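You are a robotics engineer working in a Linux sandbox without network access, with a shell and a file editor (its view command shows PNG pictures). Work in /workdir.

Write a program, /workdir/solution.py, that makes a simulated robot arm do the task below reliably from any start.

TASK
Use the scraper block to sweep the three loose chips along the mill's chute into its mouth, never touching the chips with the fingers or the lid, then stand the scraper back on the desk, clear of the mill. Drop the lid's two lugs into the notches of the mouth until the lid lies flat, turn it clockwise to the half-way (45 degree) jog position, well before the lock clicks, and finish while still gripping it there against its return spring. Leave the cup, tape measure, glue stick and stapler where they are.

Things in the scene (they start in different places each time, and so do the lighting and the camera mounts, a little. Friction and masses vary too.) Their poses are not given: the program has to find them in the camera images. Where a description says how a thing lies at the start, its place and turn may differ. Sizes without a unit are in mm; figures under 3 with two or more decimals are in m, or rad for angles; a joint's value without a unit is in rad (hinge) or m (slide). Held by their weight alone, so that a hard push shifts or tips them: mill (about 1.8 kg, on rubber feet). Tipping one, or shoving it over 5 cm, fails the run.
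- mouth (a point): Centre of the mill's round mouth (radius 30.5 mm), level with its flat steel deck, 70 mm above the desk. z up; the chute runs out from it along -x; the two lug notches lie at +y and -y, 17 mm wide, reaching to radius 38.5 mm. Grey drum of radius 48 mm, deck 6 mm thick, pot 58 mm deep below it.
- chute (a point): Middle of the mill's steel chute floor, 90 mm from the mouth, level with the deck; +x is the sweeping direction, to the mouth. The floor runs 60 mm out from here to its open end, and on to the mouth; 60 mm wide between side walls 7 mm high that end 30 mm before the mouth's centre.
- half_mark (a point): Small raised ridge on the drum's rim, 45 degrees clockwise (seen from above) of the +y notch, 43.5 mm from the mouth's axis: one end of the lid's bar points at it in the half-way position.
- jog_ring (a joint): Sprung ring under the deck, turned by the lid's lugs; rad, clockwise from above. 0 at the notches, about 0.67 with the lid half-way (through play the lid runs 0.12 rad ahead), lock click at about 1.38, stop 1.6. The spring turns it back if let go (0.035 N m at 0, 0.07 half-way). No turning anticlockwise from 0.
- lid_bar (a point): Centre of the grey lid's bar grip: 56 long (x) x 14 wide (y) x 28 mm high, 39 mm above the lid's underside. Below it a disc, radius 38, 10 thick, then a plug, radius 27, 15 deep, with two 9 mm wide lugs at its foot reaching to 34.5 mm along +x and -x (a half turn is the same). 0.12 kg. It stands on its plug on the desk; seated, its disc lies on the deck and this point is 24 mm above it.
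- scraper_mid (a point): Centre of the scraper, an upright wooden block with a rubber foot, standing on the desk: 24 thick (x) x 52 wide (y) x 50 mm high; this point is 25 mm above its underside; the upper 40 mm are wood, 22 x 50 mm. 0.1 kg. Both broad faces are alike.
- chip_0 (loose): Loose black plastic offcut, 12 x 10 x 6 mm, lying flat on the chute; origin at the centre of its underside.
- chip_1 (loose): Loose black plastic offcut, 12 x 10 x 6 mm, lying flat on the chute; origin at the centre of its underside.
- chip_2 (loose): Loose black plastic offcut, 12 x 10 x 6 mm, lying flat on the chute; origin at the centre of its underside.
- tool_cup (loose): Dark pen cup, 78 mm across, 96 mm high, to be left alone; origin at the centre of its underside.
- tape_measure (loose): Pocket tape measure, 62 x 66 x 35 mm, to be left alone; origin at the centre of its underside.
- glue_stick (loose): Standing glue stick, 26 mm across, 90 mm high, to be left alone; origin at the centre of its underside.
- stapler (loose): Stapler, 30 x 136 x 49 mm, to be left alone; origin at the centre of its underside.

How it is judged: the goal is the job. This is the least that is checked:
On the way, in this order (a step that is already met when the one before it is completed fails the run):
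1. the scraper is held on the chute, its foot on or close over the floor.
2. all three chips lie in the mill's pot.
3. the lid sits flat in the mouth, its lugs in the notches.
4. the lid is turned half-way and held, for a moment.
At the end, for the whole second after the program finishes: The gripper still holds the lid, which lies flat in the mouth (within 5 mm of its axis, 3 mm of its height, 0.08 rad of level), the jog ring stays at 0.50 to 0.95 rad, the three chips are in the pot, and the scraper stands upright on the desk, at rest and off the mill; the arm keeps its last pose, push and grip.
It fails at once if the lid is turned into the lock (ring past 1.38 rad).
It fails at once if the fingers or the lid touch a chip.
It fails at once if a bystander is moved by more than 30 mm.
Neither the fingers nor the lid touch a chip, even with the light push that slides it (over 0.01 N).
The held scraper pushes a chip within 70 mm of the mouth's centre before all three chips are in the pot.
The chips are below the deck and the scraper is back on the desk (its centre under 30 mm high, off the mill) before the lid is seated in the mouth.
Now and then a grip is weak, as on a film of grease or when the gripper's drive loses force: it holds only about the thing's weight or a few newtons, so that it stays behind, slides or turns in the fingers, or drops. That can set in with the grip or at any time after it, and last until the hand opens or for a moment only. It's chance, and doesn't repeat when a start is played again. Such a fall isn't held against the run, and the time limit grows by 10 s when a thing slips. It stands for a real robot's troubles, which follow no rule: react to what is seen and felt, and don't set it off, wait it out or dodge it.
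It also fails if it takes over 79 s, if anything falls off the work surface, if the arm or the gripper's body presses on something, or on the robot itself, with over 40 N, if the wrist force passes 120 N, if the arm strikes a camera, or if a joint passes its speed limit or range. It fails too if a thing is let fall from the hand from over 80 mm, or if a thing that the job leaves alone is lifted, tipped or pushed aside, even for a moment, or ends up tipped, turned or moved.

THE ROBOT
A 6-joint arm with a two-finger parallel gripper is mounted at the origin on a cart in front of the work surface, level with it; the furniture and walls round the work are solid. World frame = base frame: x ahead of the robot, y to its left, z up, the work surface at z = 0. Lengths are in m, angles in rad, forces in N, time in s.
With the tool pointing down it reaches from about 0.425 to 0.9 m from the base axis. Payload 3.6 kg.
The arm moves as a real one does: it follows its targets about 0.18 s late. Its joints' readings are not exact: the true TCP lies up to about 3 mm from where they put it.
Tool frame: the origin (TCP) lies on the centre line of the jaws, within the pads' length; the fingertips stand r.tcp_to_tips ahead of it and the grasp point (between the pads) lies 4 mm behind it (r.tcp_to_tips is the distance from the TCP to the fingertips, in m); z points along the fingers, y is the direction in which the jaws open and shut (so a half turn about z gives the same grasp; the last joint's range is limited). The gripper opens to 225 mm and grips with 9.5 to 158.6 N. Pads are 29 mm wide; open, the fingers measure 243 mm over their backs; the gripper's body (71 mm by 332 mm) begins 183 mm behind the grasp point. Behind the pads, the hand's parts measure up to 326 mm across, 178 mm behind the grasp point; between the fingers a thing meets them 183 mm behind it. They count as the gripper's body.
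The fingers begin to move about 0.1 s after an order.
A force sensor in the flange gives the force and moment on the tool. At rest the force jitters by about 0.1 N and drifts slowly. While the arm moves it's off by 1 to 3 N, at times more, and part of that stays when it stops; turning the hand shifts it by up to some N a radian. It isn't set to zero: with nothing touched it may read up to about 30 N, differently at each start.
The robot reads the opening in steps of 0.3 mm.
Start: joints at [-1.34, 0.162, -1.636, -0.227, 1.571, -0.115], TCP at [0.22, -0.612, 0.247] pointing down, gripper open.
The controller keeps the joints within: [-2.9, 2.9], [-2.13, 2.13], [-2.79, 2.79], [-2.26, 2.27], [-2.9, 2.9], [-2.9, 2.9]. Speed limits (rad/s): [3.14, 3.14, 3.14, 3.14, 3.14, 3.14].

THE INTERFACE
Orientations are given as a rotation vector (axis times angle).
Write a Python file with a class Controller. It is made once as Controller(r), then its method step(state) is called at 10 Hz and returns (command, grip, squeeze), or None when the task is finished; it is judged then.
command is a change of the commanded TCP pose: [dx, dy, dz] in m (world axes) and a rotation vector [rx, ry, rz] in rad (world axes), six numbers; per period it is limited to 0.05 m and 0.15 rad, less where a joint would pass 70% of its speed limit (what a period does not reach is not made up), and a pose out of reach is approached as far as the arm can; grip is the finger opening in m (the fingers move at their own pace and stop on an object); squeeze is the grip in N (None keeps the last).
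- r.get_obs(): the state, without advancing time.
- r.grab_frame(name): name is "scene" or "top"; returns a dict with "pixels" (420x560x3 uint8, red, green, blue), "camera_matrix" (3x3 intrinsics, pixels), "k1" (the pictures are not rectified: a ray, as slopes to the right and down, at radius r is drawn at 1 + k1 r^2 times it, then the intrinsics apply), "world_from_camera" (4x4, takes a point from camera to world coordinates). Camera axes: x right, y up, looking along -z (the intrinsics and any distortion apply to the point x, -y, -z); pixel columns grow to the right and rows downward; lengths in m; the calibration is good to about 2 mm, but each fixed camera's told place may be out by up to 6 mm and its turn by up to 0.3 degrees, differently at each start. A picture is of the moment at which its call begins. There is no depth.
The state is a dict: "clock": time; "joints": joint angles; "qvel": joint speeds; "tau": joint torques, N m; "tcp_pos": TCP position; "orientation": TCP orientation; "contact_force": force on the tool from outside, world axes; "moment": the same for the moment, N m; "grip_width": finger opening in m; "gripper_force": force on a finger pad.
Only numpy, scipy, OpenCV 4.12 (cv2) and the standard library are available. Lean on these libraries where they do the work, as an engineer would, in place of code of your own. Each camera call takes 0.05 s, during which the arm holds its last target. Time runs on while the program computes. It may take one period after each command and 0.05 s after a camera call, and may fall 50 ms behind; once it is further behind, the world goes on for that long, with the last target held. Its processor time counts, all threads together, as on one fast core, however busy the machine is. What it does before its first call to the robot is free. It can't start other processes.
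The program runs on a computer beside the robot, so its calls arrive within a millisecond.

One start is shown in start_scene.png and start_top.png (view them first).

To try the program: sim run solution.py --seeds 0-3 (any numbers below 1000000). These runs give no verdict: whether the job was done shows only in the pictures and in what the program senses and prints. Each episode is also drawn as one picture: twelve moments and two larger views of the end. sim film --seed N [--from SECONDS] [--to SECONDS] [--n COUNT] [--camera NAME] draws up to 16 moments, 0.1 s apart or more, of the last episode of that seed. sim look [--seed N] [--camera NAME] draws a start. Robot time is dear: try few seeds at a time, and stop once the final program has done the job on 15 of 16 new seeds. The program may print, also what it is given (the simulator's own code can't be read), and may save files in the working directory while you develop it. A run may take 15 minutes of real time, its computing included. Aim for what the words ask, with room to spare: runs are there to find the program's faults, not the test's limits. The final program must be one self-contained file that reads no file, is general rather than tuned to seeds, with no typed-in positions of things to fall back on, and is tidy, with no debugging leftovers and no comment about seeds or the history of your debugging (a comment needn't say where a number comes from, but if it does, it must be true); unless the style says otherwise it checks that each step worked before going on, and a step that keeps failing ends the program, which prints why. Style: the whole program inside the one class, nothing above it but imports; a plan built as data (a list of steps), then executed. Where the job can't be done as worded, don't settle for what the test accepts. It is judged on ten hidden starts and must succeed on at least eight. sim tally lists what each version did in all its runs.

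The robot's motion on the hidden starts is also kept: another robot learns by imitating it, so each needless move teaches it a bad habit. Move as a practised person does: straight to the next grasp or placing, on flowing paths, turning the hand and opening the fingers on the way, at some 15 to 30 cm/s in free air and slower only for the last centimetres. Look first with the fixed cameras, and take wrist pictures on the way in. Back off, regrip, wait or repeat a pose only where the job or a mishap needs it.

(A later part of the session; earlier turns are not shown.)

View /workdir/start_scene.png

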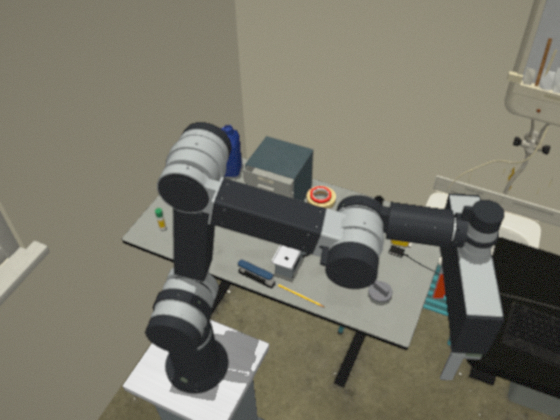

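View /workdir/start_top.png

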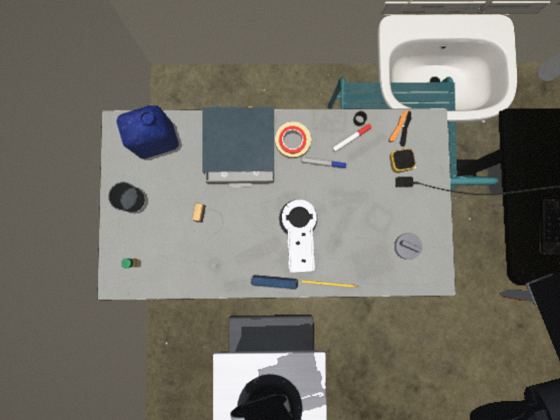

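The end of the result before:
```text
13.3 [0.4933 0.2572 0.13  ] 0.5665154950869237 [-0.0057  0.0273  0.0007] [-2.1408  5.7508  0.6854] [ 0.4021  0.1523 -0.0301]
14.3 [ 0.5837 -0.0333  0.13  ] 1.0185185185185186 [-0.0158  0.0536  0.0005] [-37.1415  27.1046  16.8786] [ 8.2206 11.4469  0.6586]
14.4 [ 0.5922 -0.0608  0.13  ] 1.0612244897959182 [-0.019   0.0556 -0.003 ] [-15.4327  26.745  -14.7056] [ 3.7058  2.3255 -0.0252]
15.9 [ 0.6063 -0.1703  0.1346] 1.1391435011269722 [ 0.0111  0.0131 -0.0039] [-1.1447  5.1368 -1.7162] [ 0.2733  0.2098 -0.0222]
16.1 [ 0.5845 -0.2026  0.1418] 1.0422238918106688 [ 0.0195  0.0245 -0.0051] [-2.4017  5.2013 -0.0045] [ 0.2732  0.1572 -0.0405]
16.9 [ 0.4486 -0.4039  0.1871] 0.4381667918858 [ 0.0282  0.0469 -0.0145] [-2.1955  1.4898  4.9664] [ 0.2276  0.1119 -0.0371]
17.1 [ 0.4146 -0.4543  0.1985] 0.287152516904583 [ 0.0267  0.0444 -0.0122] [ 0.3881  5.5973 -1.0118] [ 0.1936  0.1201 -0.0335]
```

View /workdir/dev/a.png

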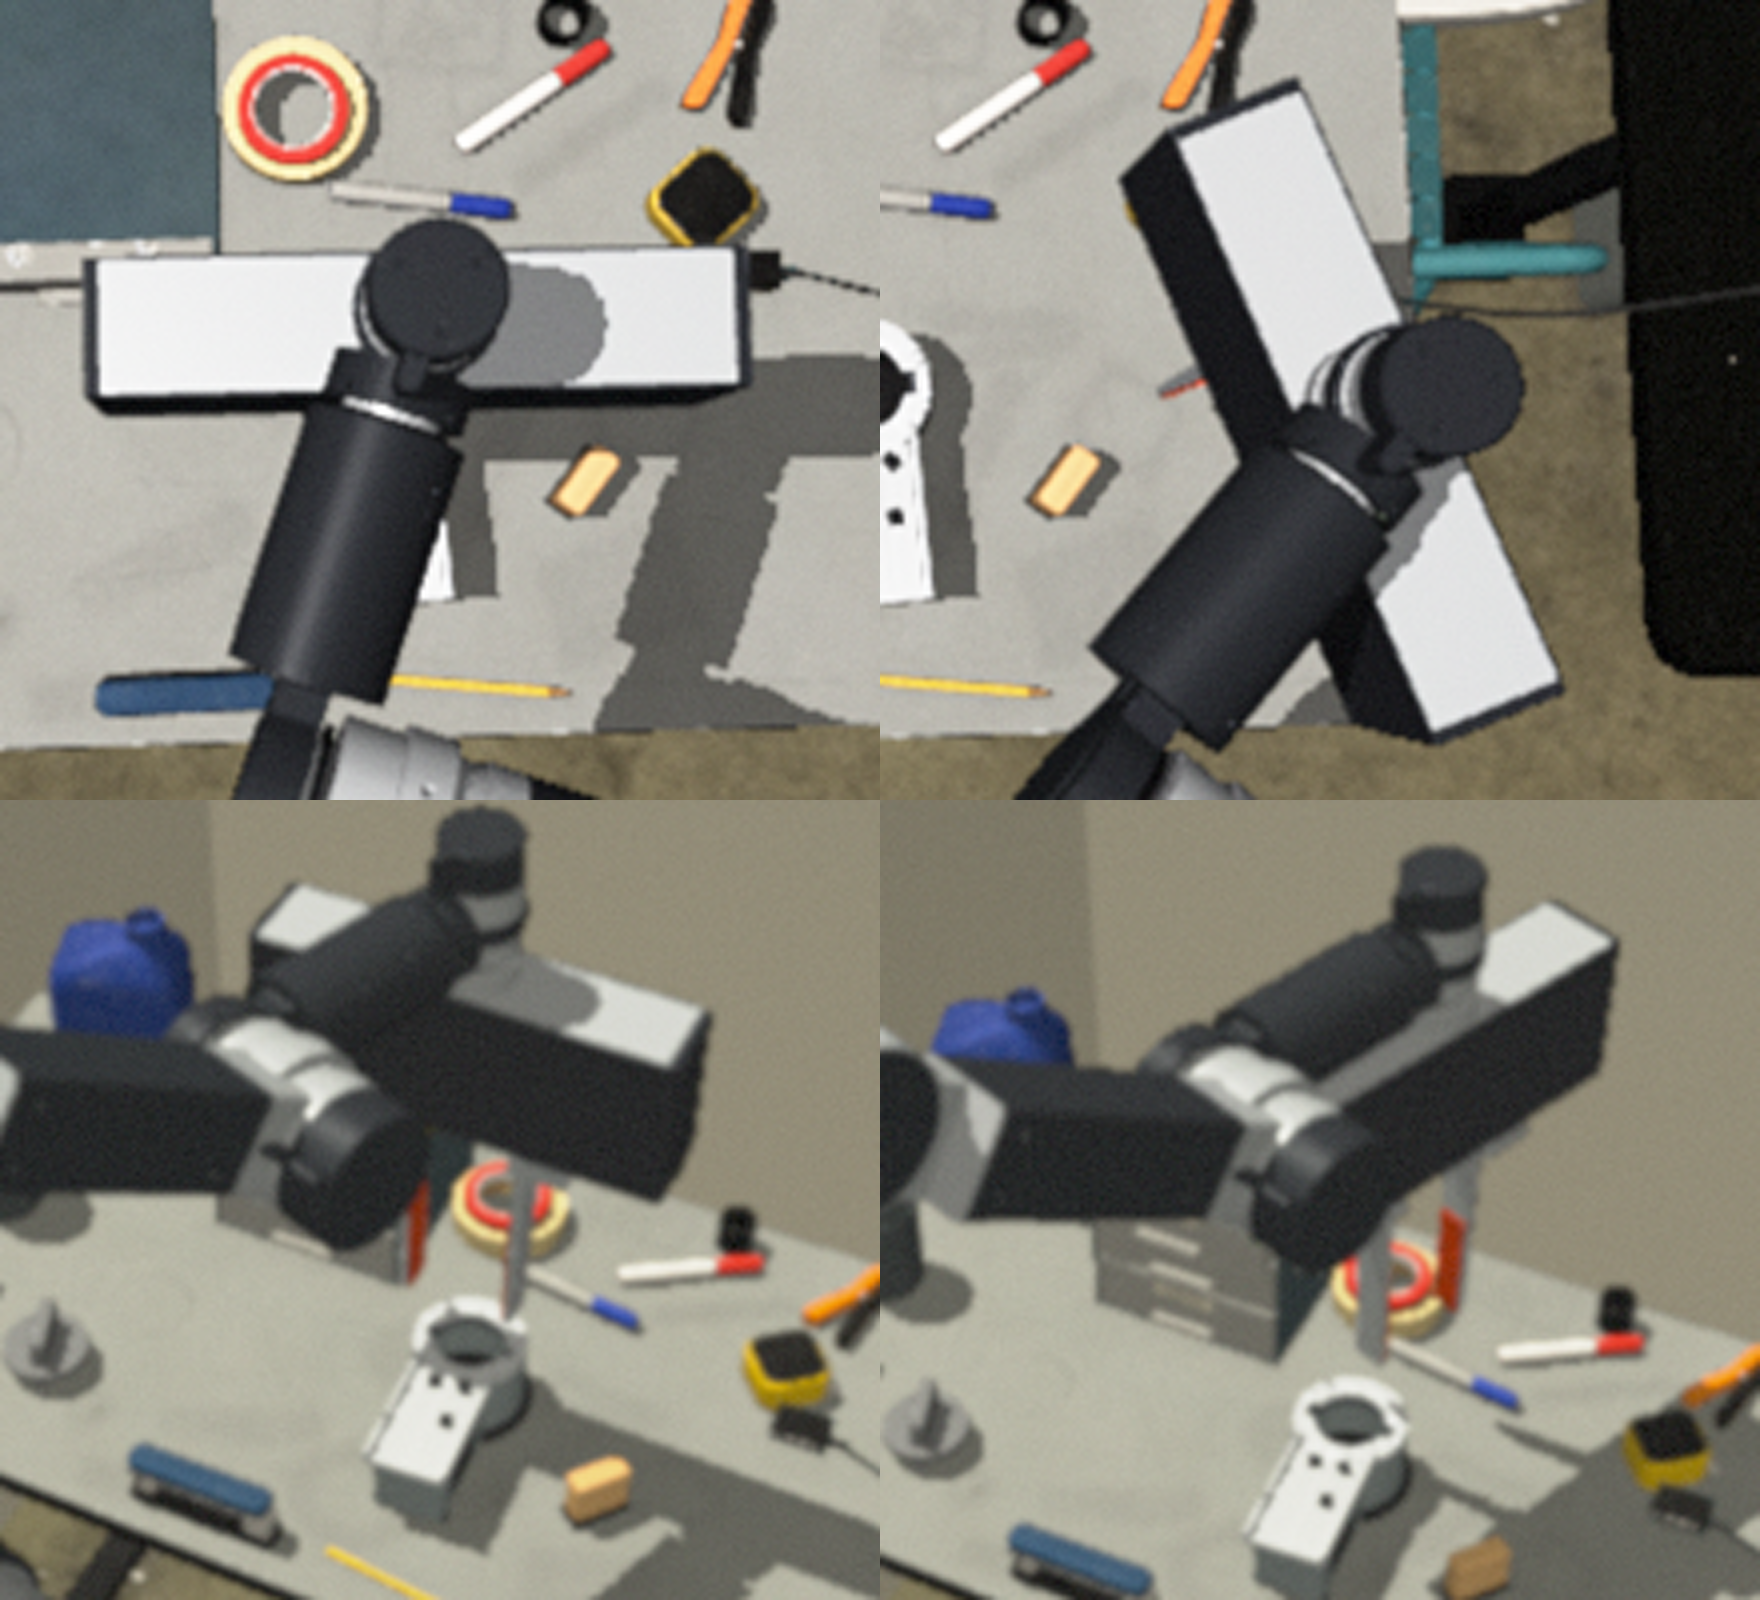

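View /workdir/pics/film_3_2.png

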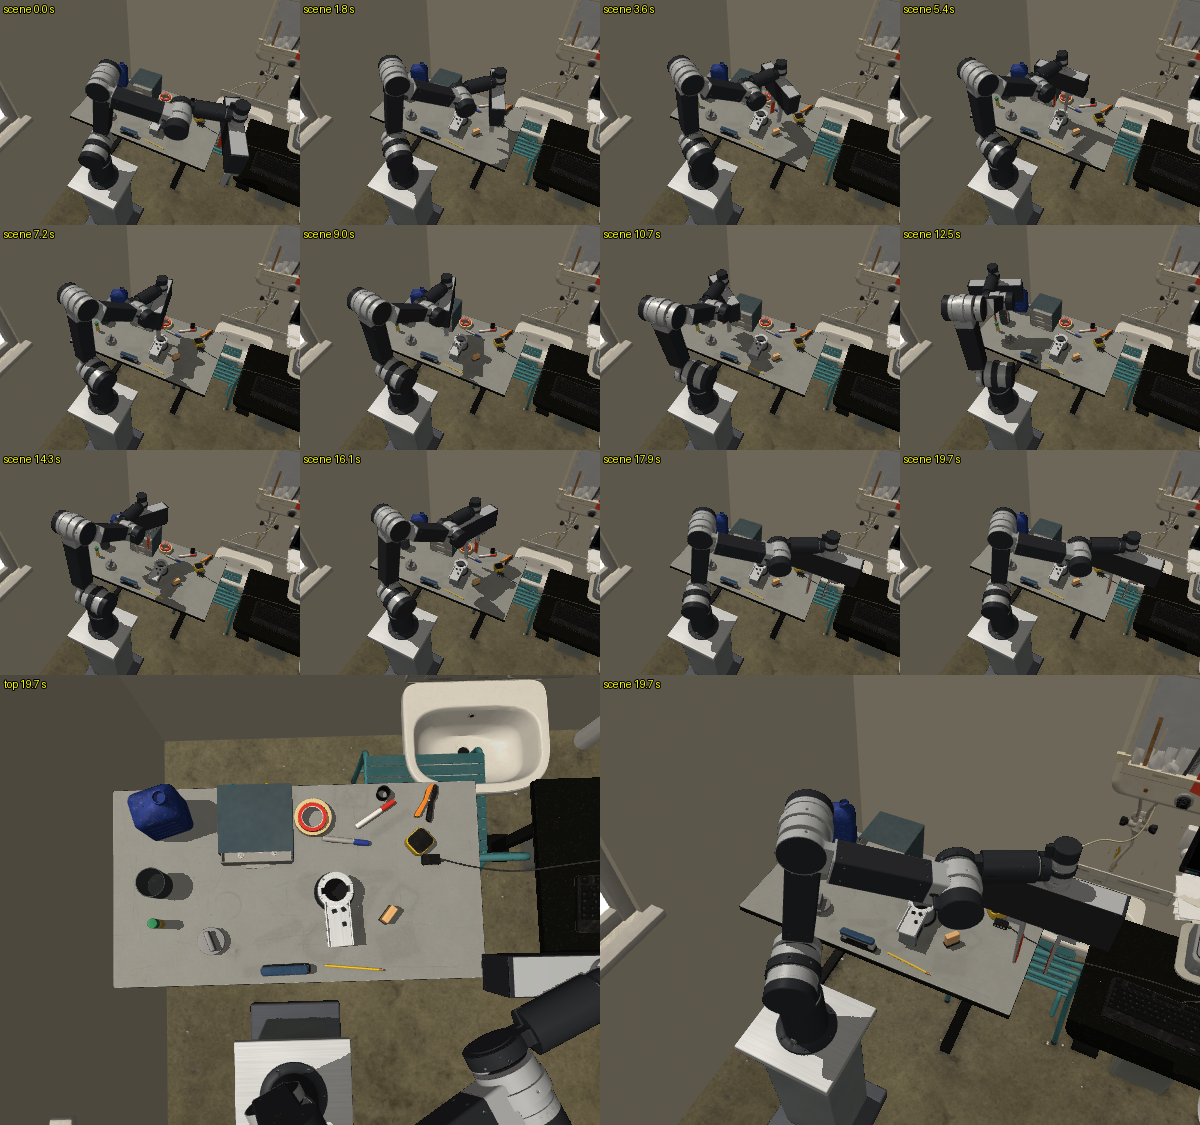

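```bash
cd /workdir; mkdir -p dev/looks; time (for i in $(seq 100 179); do sim look --seed $i --camera top >/dev/null; mv pics/look_$i.png dev/looks/t$i.png; done); python3 -c "
import cv2,numpy as np
ims=[cv2.imread(f'dev/looks/t{i}.png')[90:320,85:475] for i in range(100,140)]
cv2.imwrite('dev/a.png',np.vstack([np.hstack(ims[i:i+5]) for i in range(0,40,5)]))
"
```

```bash
cd /workdir; cat > dev/kin.py <<'E'
import numpy as np,pickle
from scipy.optimize import least_squares
fr,log=pickle.load(open('dev/s0.pkl','rb'))
q=np.array([l[0]['joints'] for l in log]);P=np.array([l[0]['tcp_pos'] for l in log])
def fk(a,q):
    h,l2,l3,l4,d,t,e=a
    a2=q[:,1];a3=a2-q[:,2];a4=a3+q[:,3]
    r=l2*np.sin(a2)+l3*np.sin(a3)+l4*np.sin(a4)+t*np.cos(a4)+e*-np.cos(a3)
    z=h+l2*np.cos(a2)+l3*np.cos(a3)+l4*np.cos(a4)-t*np.sin(a4)+e*np.sin(a3)
    dd=d+t*np.cos(q[:,4])*a[-1]*0
    return np.c_[r*np.cos(q[:,0])-dd*np.sin(q[:,0]),r*np.sin(q[:,0])+dd*np.cos(q[:,0]),z]
s=least_squares(lambda a:(fk(a,q)-P).ravel(),[.15,.4,.4,.2,.07,.35,0]);print(s.x,np.abs(s.fun).max(),s.fun.std())
E
python3 dev/kin.py
```

View /workdir/dev/a.png

```text
mv: cannot stat 'pics/look_100.png': No such file or directory
mv: cannot stat 'pics/look_101.png': No such file or directory
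mv: cannot stat 'pics/look_102.png': No such file or directory
mv: cannot stat 'pics/look_103.png': No such file or directory
mv: cannot stat 'pics/look_104.png': No such file or directory
mv: cannot stat 'pics/look_105.png': No such file or directory
mv: cannot stat 'pics/look_106.png': No such file or directory
mv: cannot stat 'pics/look_107.png': No such file or directory
mv: cannot stat 'pics/look_108.png': No such file or directory
mv: cannot stat 'pics/look_109.png': No such file or directory
mv: cannot stat 'pics/look_110.png': No such file or directory
mv: cannot stat 'pics/look_111.png': No such file or directory
mv: cannot stat 'pics/look_112.png': No such file or directory
mv: cannot stat 'pics/look_113.png': No such file or directory
mv: cannot stat 'pics/look_114.png': No such file or directory
mv: cannot stat 'pics/look_115.png': No such file or directory
mv: cannot stat 'pics/look_116.png': No such file or directory
mv: cannot stat 'pics/look_117.png': No such file or directory
mv: cannot stat 'pics/look_118.png': No such file or directory
mv: cannot stat 'pics/look_119.png': No such file or directory
mv: cannot stat 'pics/look_120.png': No such file or directory
mv: cannot stat 'pics/look_121.png': No such file or directory
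mv: cannot stat 'pics/look_122.png': No such file or directory
mv: cannot stat 'pics/look_123.png': No such file or directory
mv: cannot stat 'pics/look_124.png': No such file or directory
mv: cannot stat 'pics/look_125.png': No such file or directory
mv: cannot stat 'pics/look_126.png': No such file or directory
mv: cannot stat 'pics/look_127.png': No such file or directory
mv: cannot stat 'pics/look_128.png': No such file or directory
mv: cannot stat 'pics/look_129.png': No such file or directory
mv: cannot stat 'pics/look_130.png': No such file or directory
mv: cannot stat 'pics/look_131.png': No such file or directory
mv: cannot stat 'pics/look_132.png': No such file or directory
mv: cannot stat 'pics/look_133.png': No such file or directory
mv: cannot stat 'pics/look_134.png': No such file or directory
mv: cannot stat 'pics/look_135.png': No such file or directory
mv: cannot stat 'pics/look_136.png': No such file or directory
mv: cannot stat 'pics/look_137.png': No such file or directory
mv: cannot stat 'pics/look_138.png': No such file or directory
mv: cannot stat 'pics/look_139.png': No such file or directory
mv: cannot stat 'pics/look_140.png': No such file or directory
mv: cannot stat 'pics/look_141.png': No such file or directory
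mv: cannot stat 'pics/look_142.png': No such file or directory
mv: cannot stat 'pics/look_143.png': No such file or directory
mv: cannot stat 'pics/look_144.png': No such file or directory
mv: cannot stat 'pics/look_145.png': No such file or directory
mv: cannot stat 'pics/look_146.png': No such file or directory
mv: cannot stat 'pics/look_147.png': No such file or directory
mv: cannot stat 'pics/look_148.png': No such file or directory
mv: cannot stat 'pics/look_149.png': No such file or directory
mv: cannot stat 'pics/look_150.png': No such file or directory
mv: cannot stat 'pics/look_151.png': No such file or directory
mv: cannot stat 'pics/look_152.png': No such file or directory
mv: cannot stat 'pics/look_153.png': No such file or directory
mv: cannot stat 'pics/look_154.png': No such file or directory
mv: cannot stat 'pics/look_155.png': No such file or directory
mv: cannot stat 'pics/look_156.png': No such file or directory
mv: cannot stat 'pics/look_157.png': No such file or directory
mv: cannot stat 'pics/look_158.png': No such file or directory
mv: cannot stat 'pics/look_159.png': No such file or directory
mv: cannot stat 'pics/look_160.png': No such file or directory
mv: cannot stat 'pics/look_161.png': No such file or directory
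mv: cannot stat 'pics/look_162.png': No such file or directory
mv: cannot stat 'pics/look_163.png': No such file or directory
mv: cannot stat 'pics/look_164.png': No such file or directory
mv: cannot stat 'pics/look_165.png': No such file or directory
mv: cannot stat 'pics/look_166.png': No such file or directory
mv: cannot stat 'pics/look_167.png': No such file or directory
mv: cannot stat 'pics/look_168.png': No such file or directory
mv: cannot stat 'pics/look_169.png': No such file or directory
mv: cannot stat 'pics/look_170.png': No such file or directory
mv: cannot stat 'pics/look_171.png': No such file or directory
mv: cannot stat 'pics/look_172.png': No such file or directory
mv: cannot stat 'pics/look_173.png': No such file or directory
mv: cannot stat 'pics/look_174.png': No such file or directory
mv: cannot stat 'pics/look_175.png': No such file or directory
mv: cannot stat 'pics/look_176.png': No such file or directory
mv: cannot stat 'pics/look_177.png': No such file or directory
mv: cannot stat 'pics/look_178.png': No such file or directory
mv: cannot stat 'pics/look_179.png': No such file or directory

real	9m41.235s
user	0m4.564s
sys	0m2.134s
[ WARN:0@0.015] global loadsave.cpp:275 findDecoder imread_('dev/looks/t100.png'): can't open/read file: check file path/integrity
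Traceback (most recent call last):
  File "<string>", line 3, in <module>
    ims=[cv2.imread(f'dev/looks/t{i}.png')[90:320,85:475] for i in range(100,140)]
         ~~~~~~~~~~~~~~~~~~~~~~~~~~~~~~~~~^^^^^^^^^^^^^^^
TypeError: 'NoneType' object is not subscriptable
```

```text
[ 2.79899537e-01  4.29399960e-01  3.44539742e-01  2.40900291e-01
  7.48438215e-02  3.79779427e-01 -1.32236262e-07] 0.0029407977416994347 0.00015072155272111249
```

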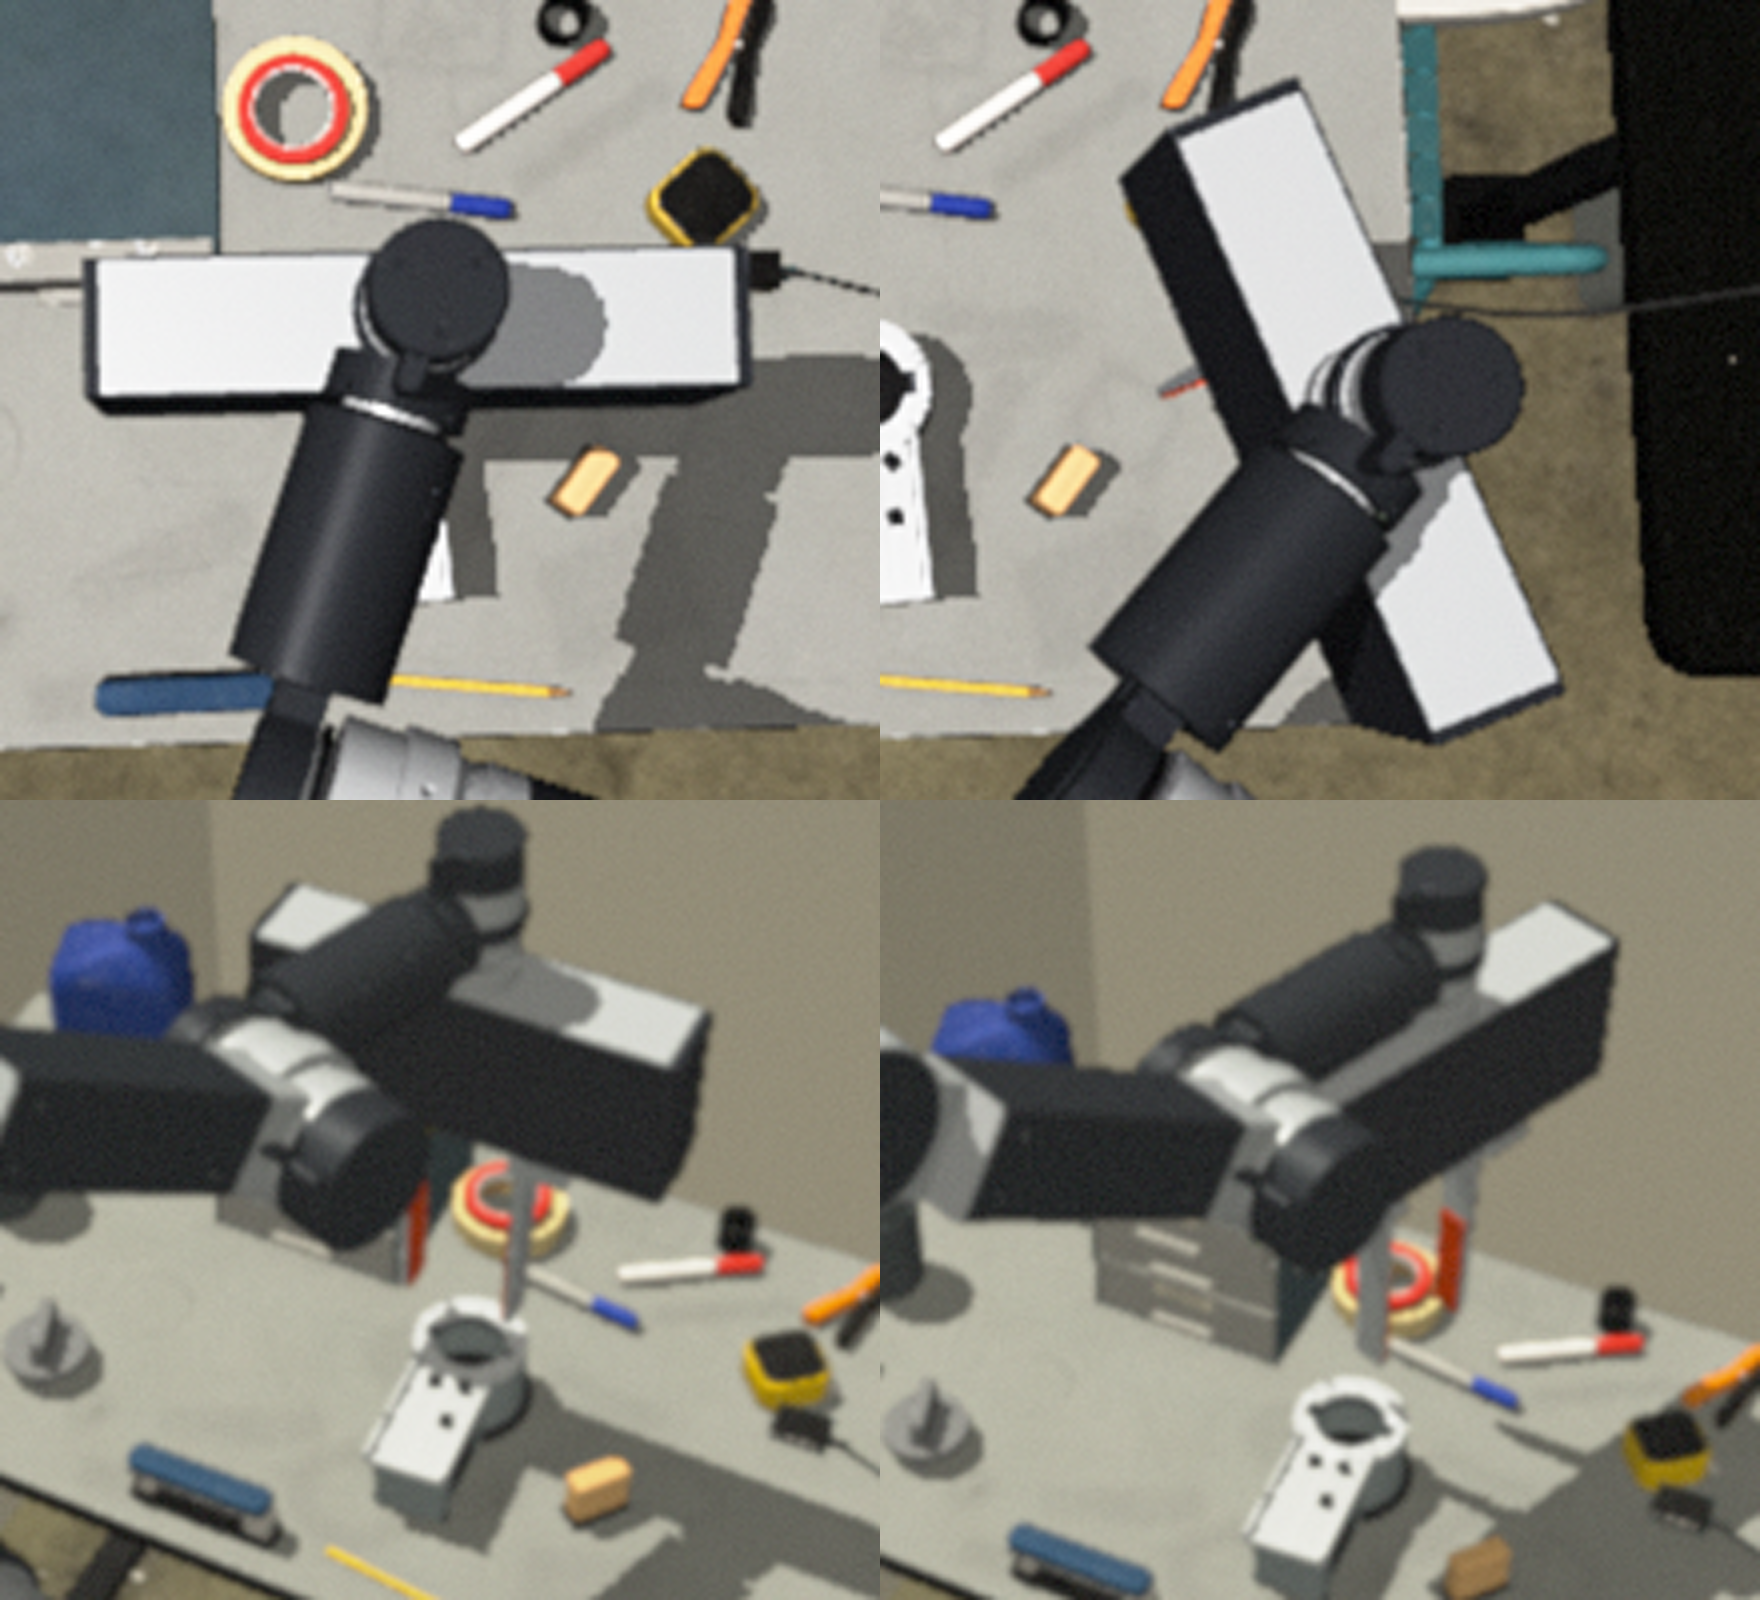

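```bash
cd /workdir; ls pics | sort -V | head -12; ls pics | wc -l; for i in $(seq 7 86); do cp pics/look_$i.png dev/looks/t$((i+93)).png; done; python3 -c "
import cv2,numpy as np
for k in (0,1):
  ims=[cv2.imread(f'dev/looks/t{i}.png')[90:320,85:475] for i in range(100+40*k,140+40*k)]
  cv2.imwrite(f'dev/a{k}.png',np.vstack([np.hstack(ims[i:i+5]) for i in range(0,40,5)]))
"
```

View /workdir/dev/a0.png

View /workdir/dev/a1.png

```text
film_3_2.png
look_1.png
look_2.png
look_3.png
look_4.png
look_5.png
look_6.png
look_7.png
look_8.png
look_9.png
look_10.png
look_11.png
87
```

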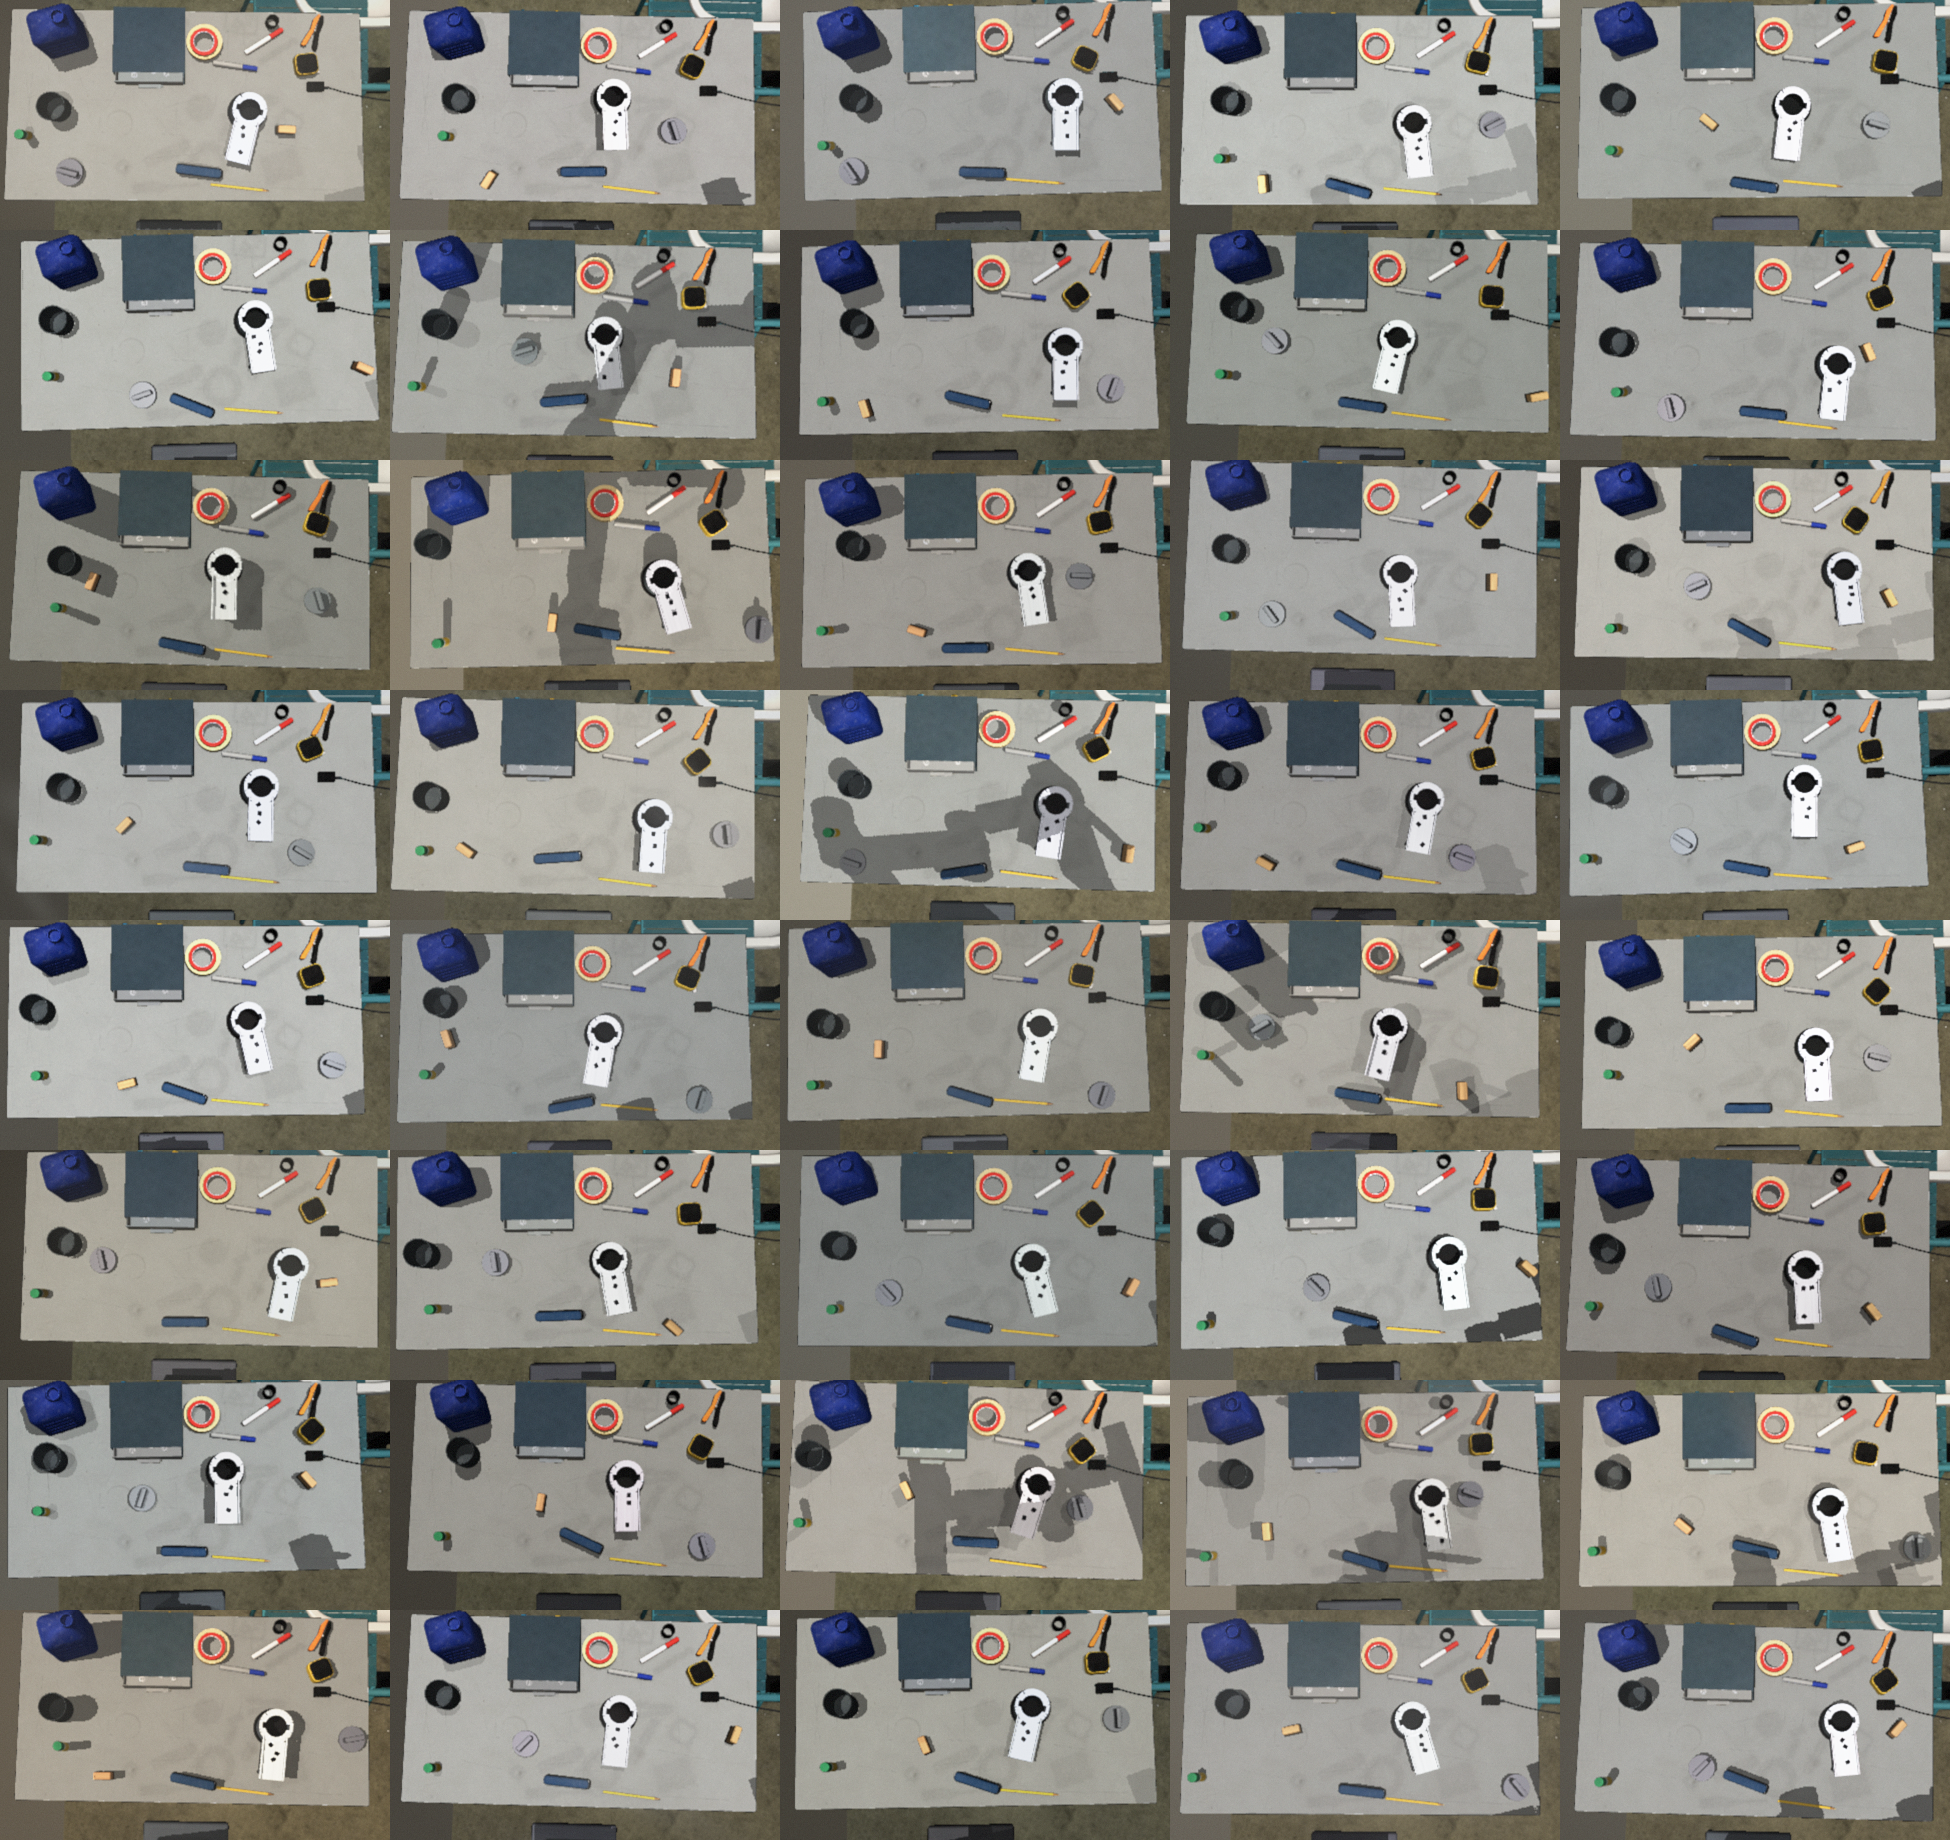

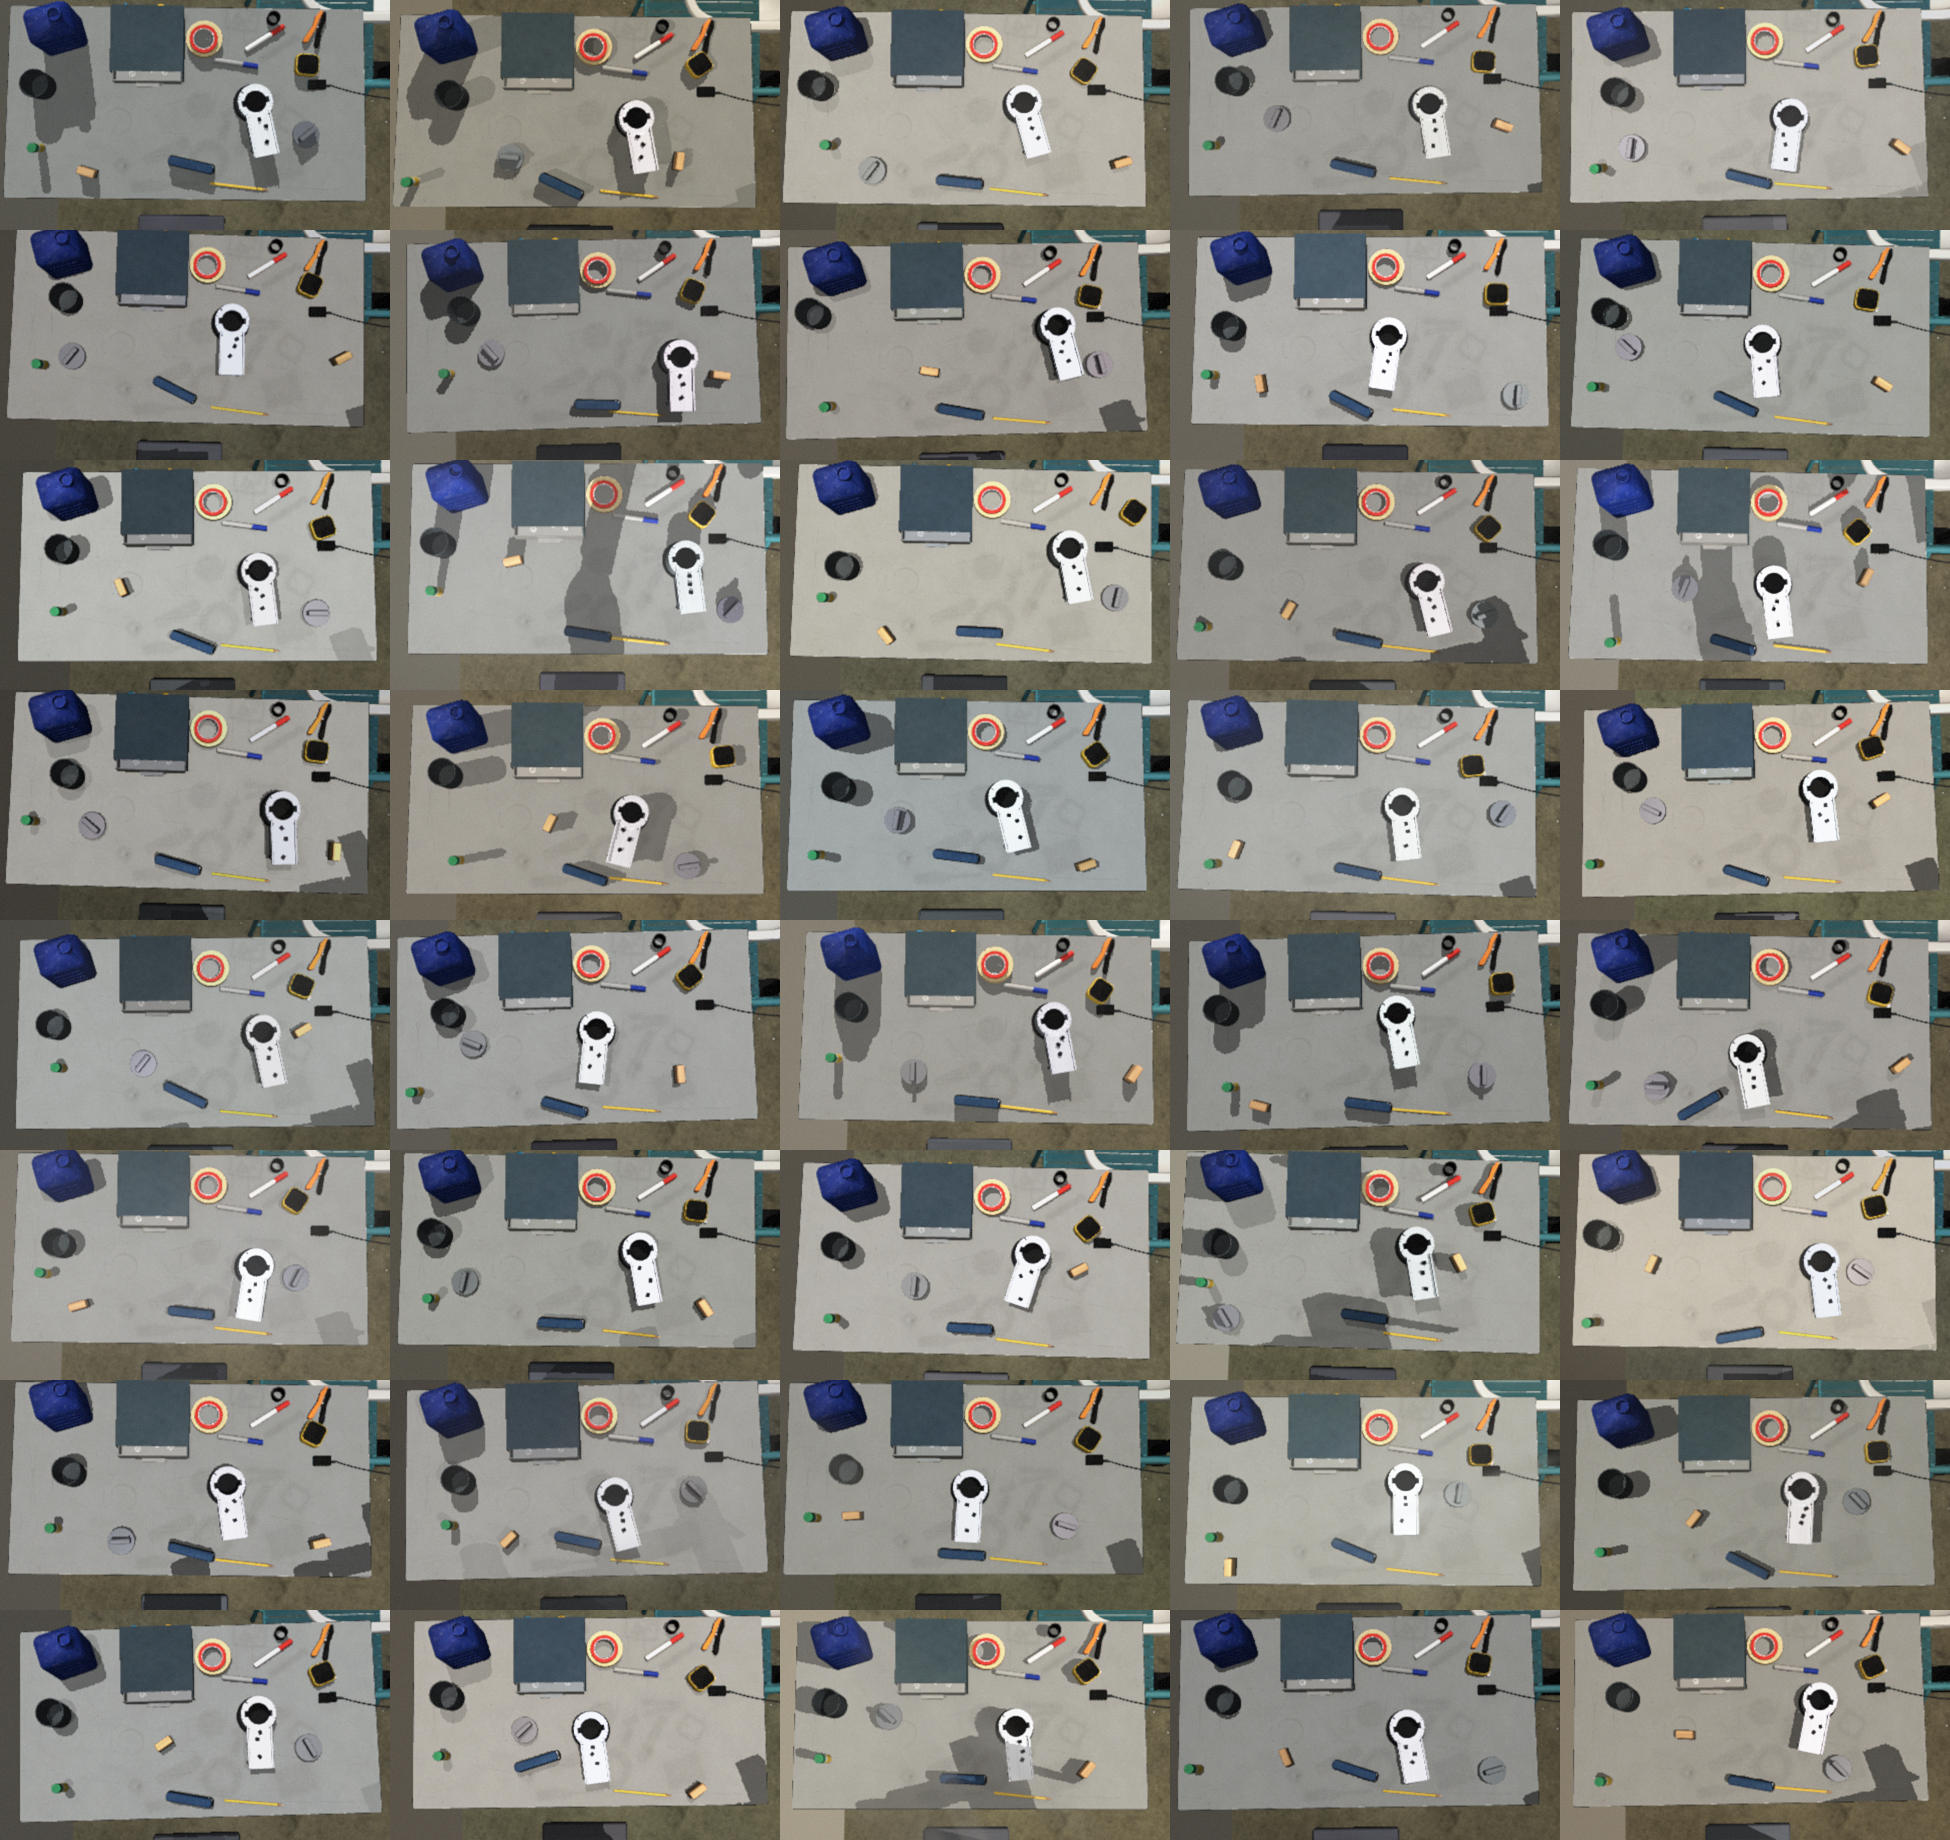

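```bash
cd /workdir; cat > dev/t1.py <<'E'
import cv2,numpy as np
out=[]
for i in [100,106,111,117,121,123,132,133,134,141,151,153,154,162,177,168]:
    im=cv2.imread(f'dev/looks/t{i}.png')[150:310,85:475]
    f=np.log(cv2.GaussianBlur(im.astype(np.float32),(0,0),1)+5)
    c=f[...,0]-f[...,1]*0.7-f[...,2]*.3; c-=np.median(c)
    out.append(np.hstack([im,cv2.cvtColor(np.clip(128+c*700,0,255).astype(np.uint8),cv2.COLOR_GRAY2BGR)]))
cv2.imwrite('dev/a.png',np.vstack([np.hstack(out[i:i+2]) for i in range(0,16,2)]))
E
python3 dev/t1.py
```

View /workdir/dev/a.png

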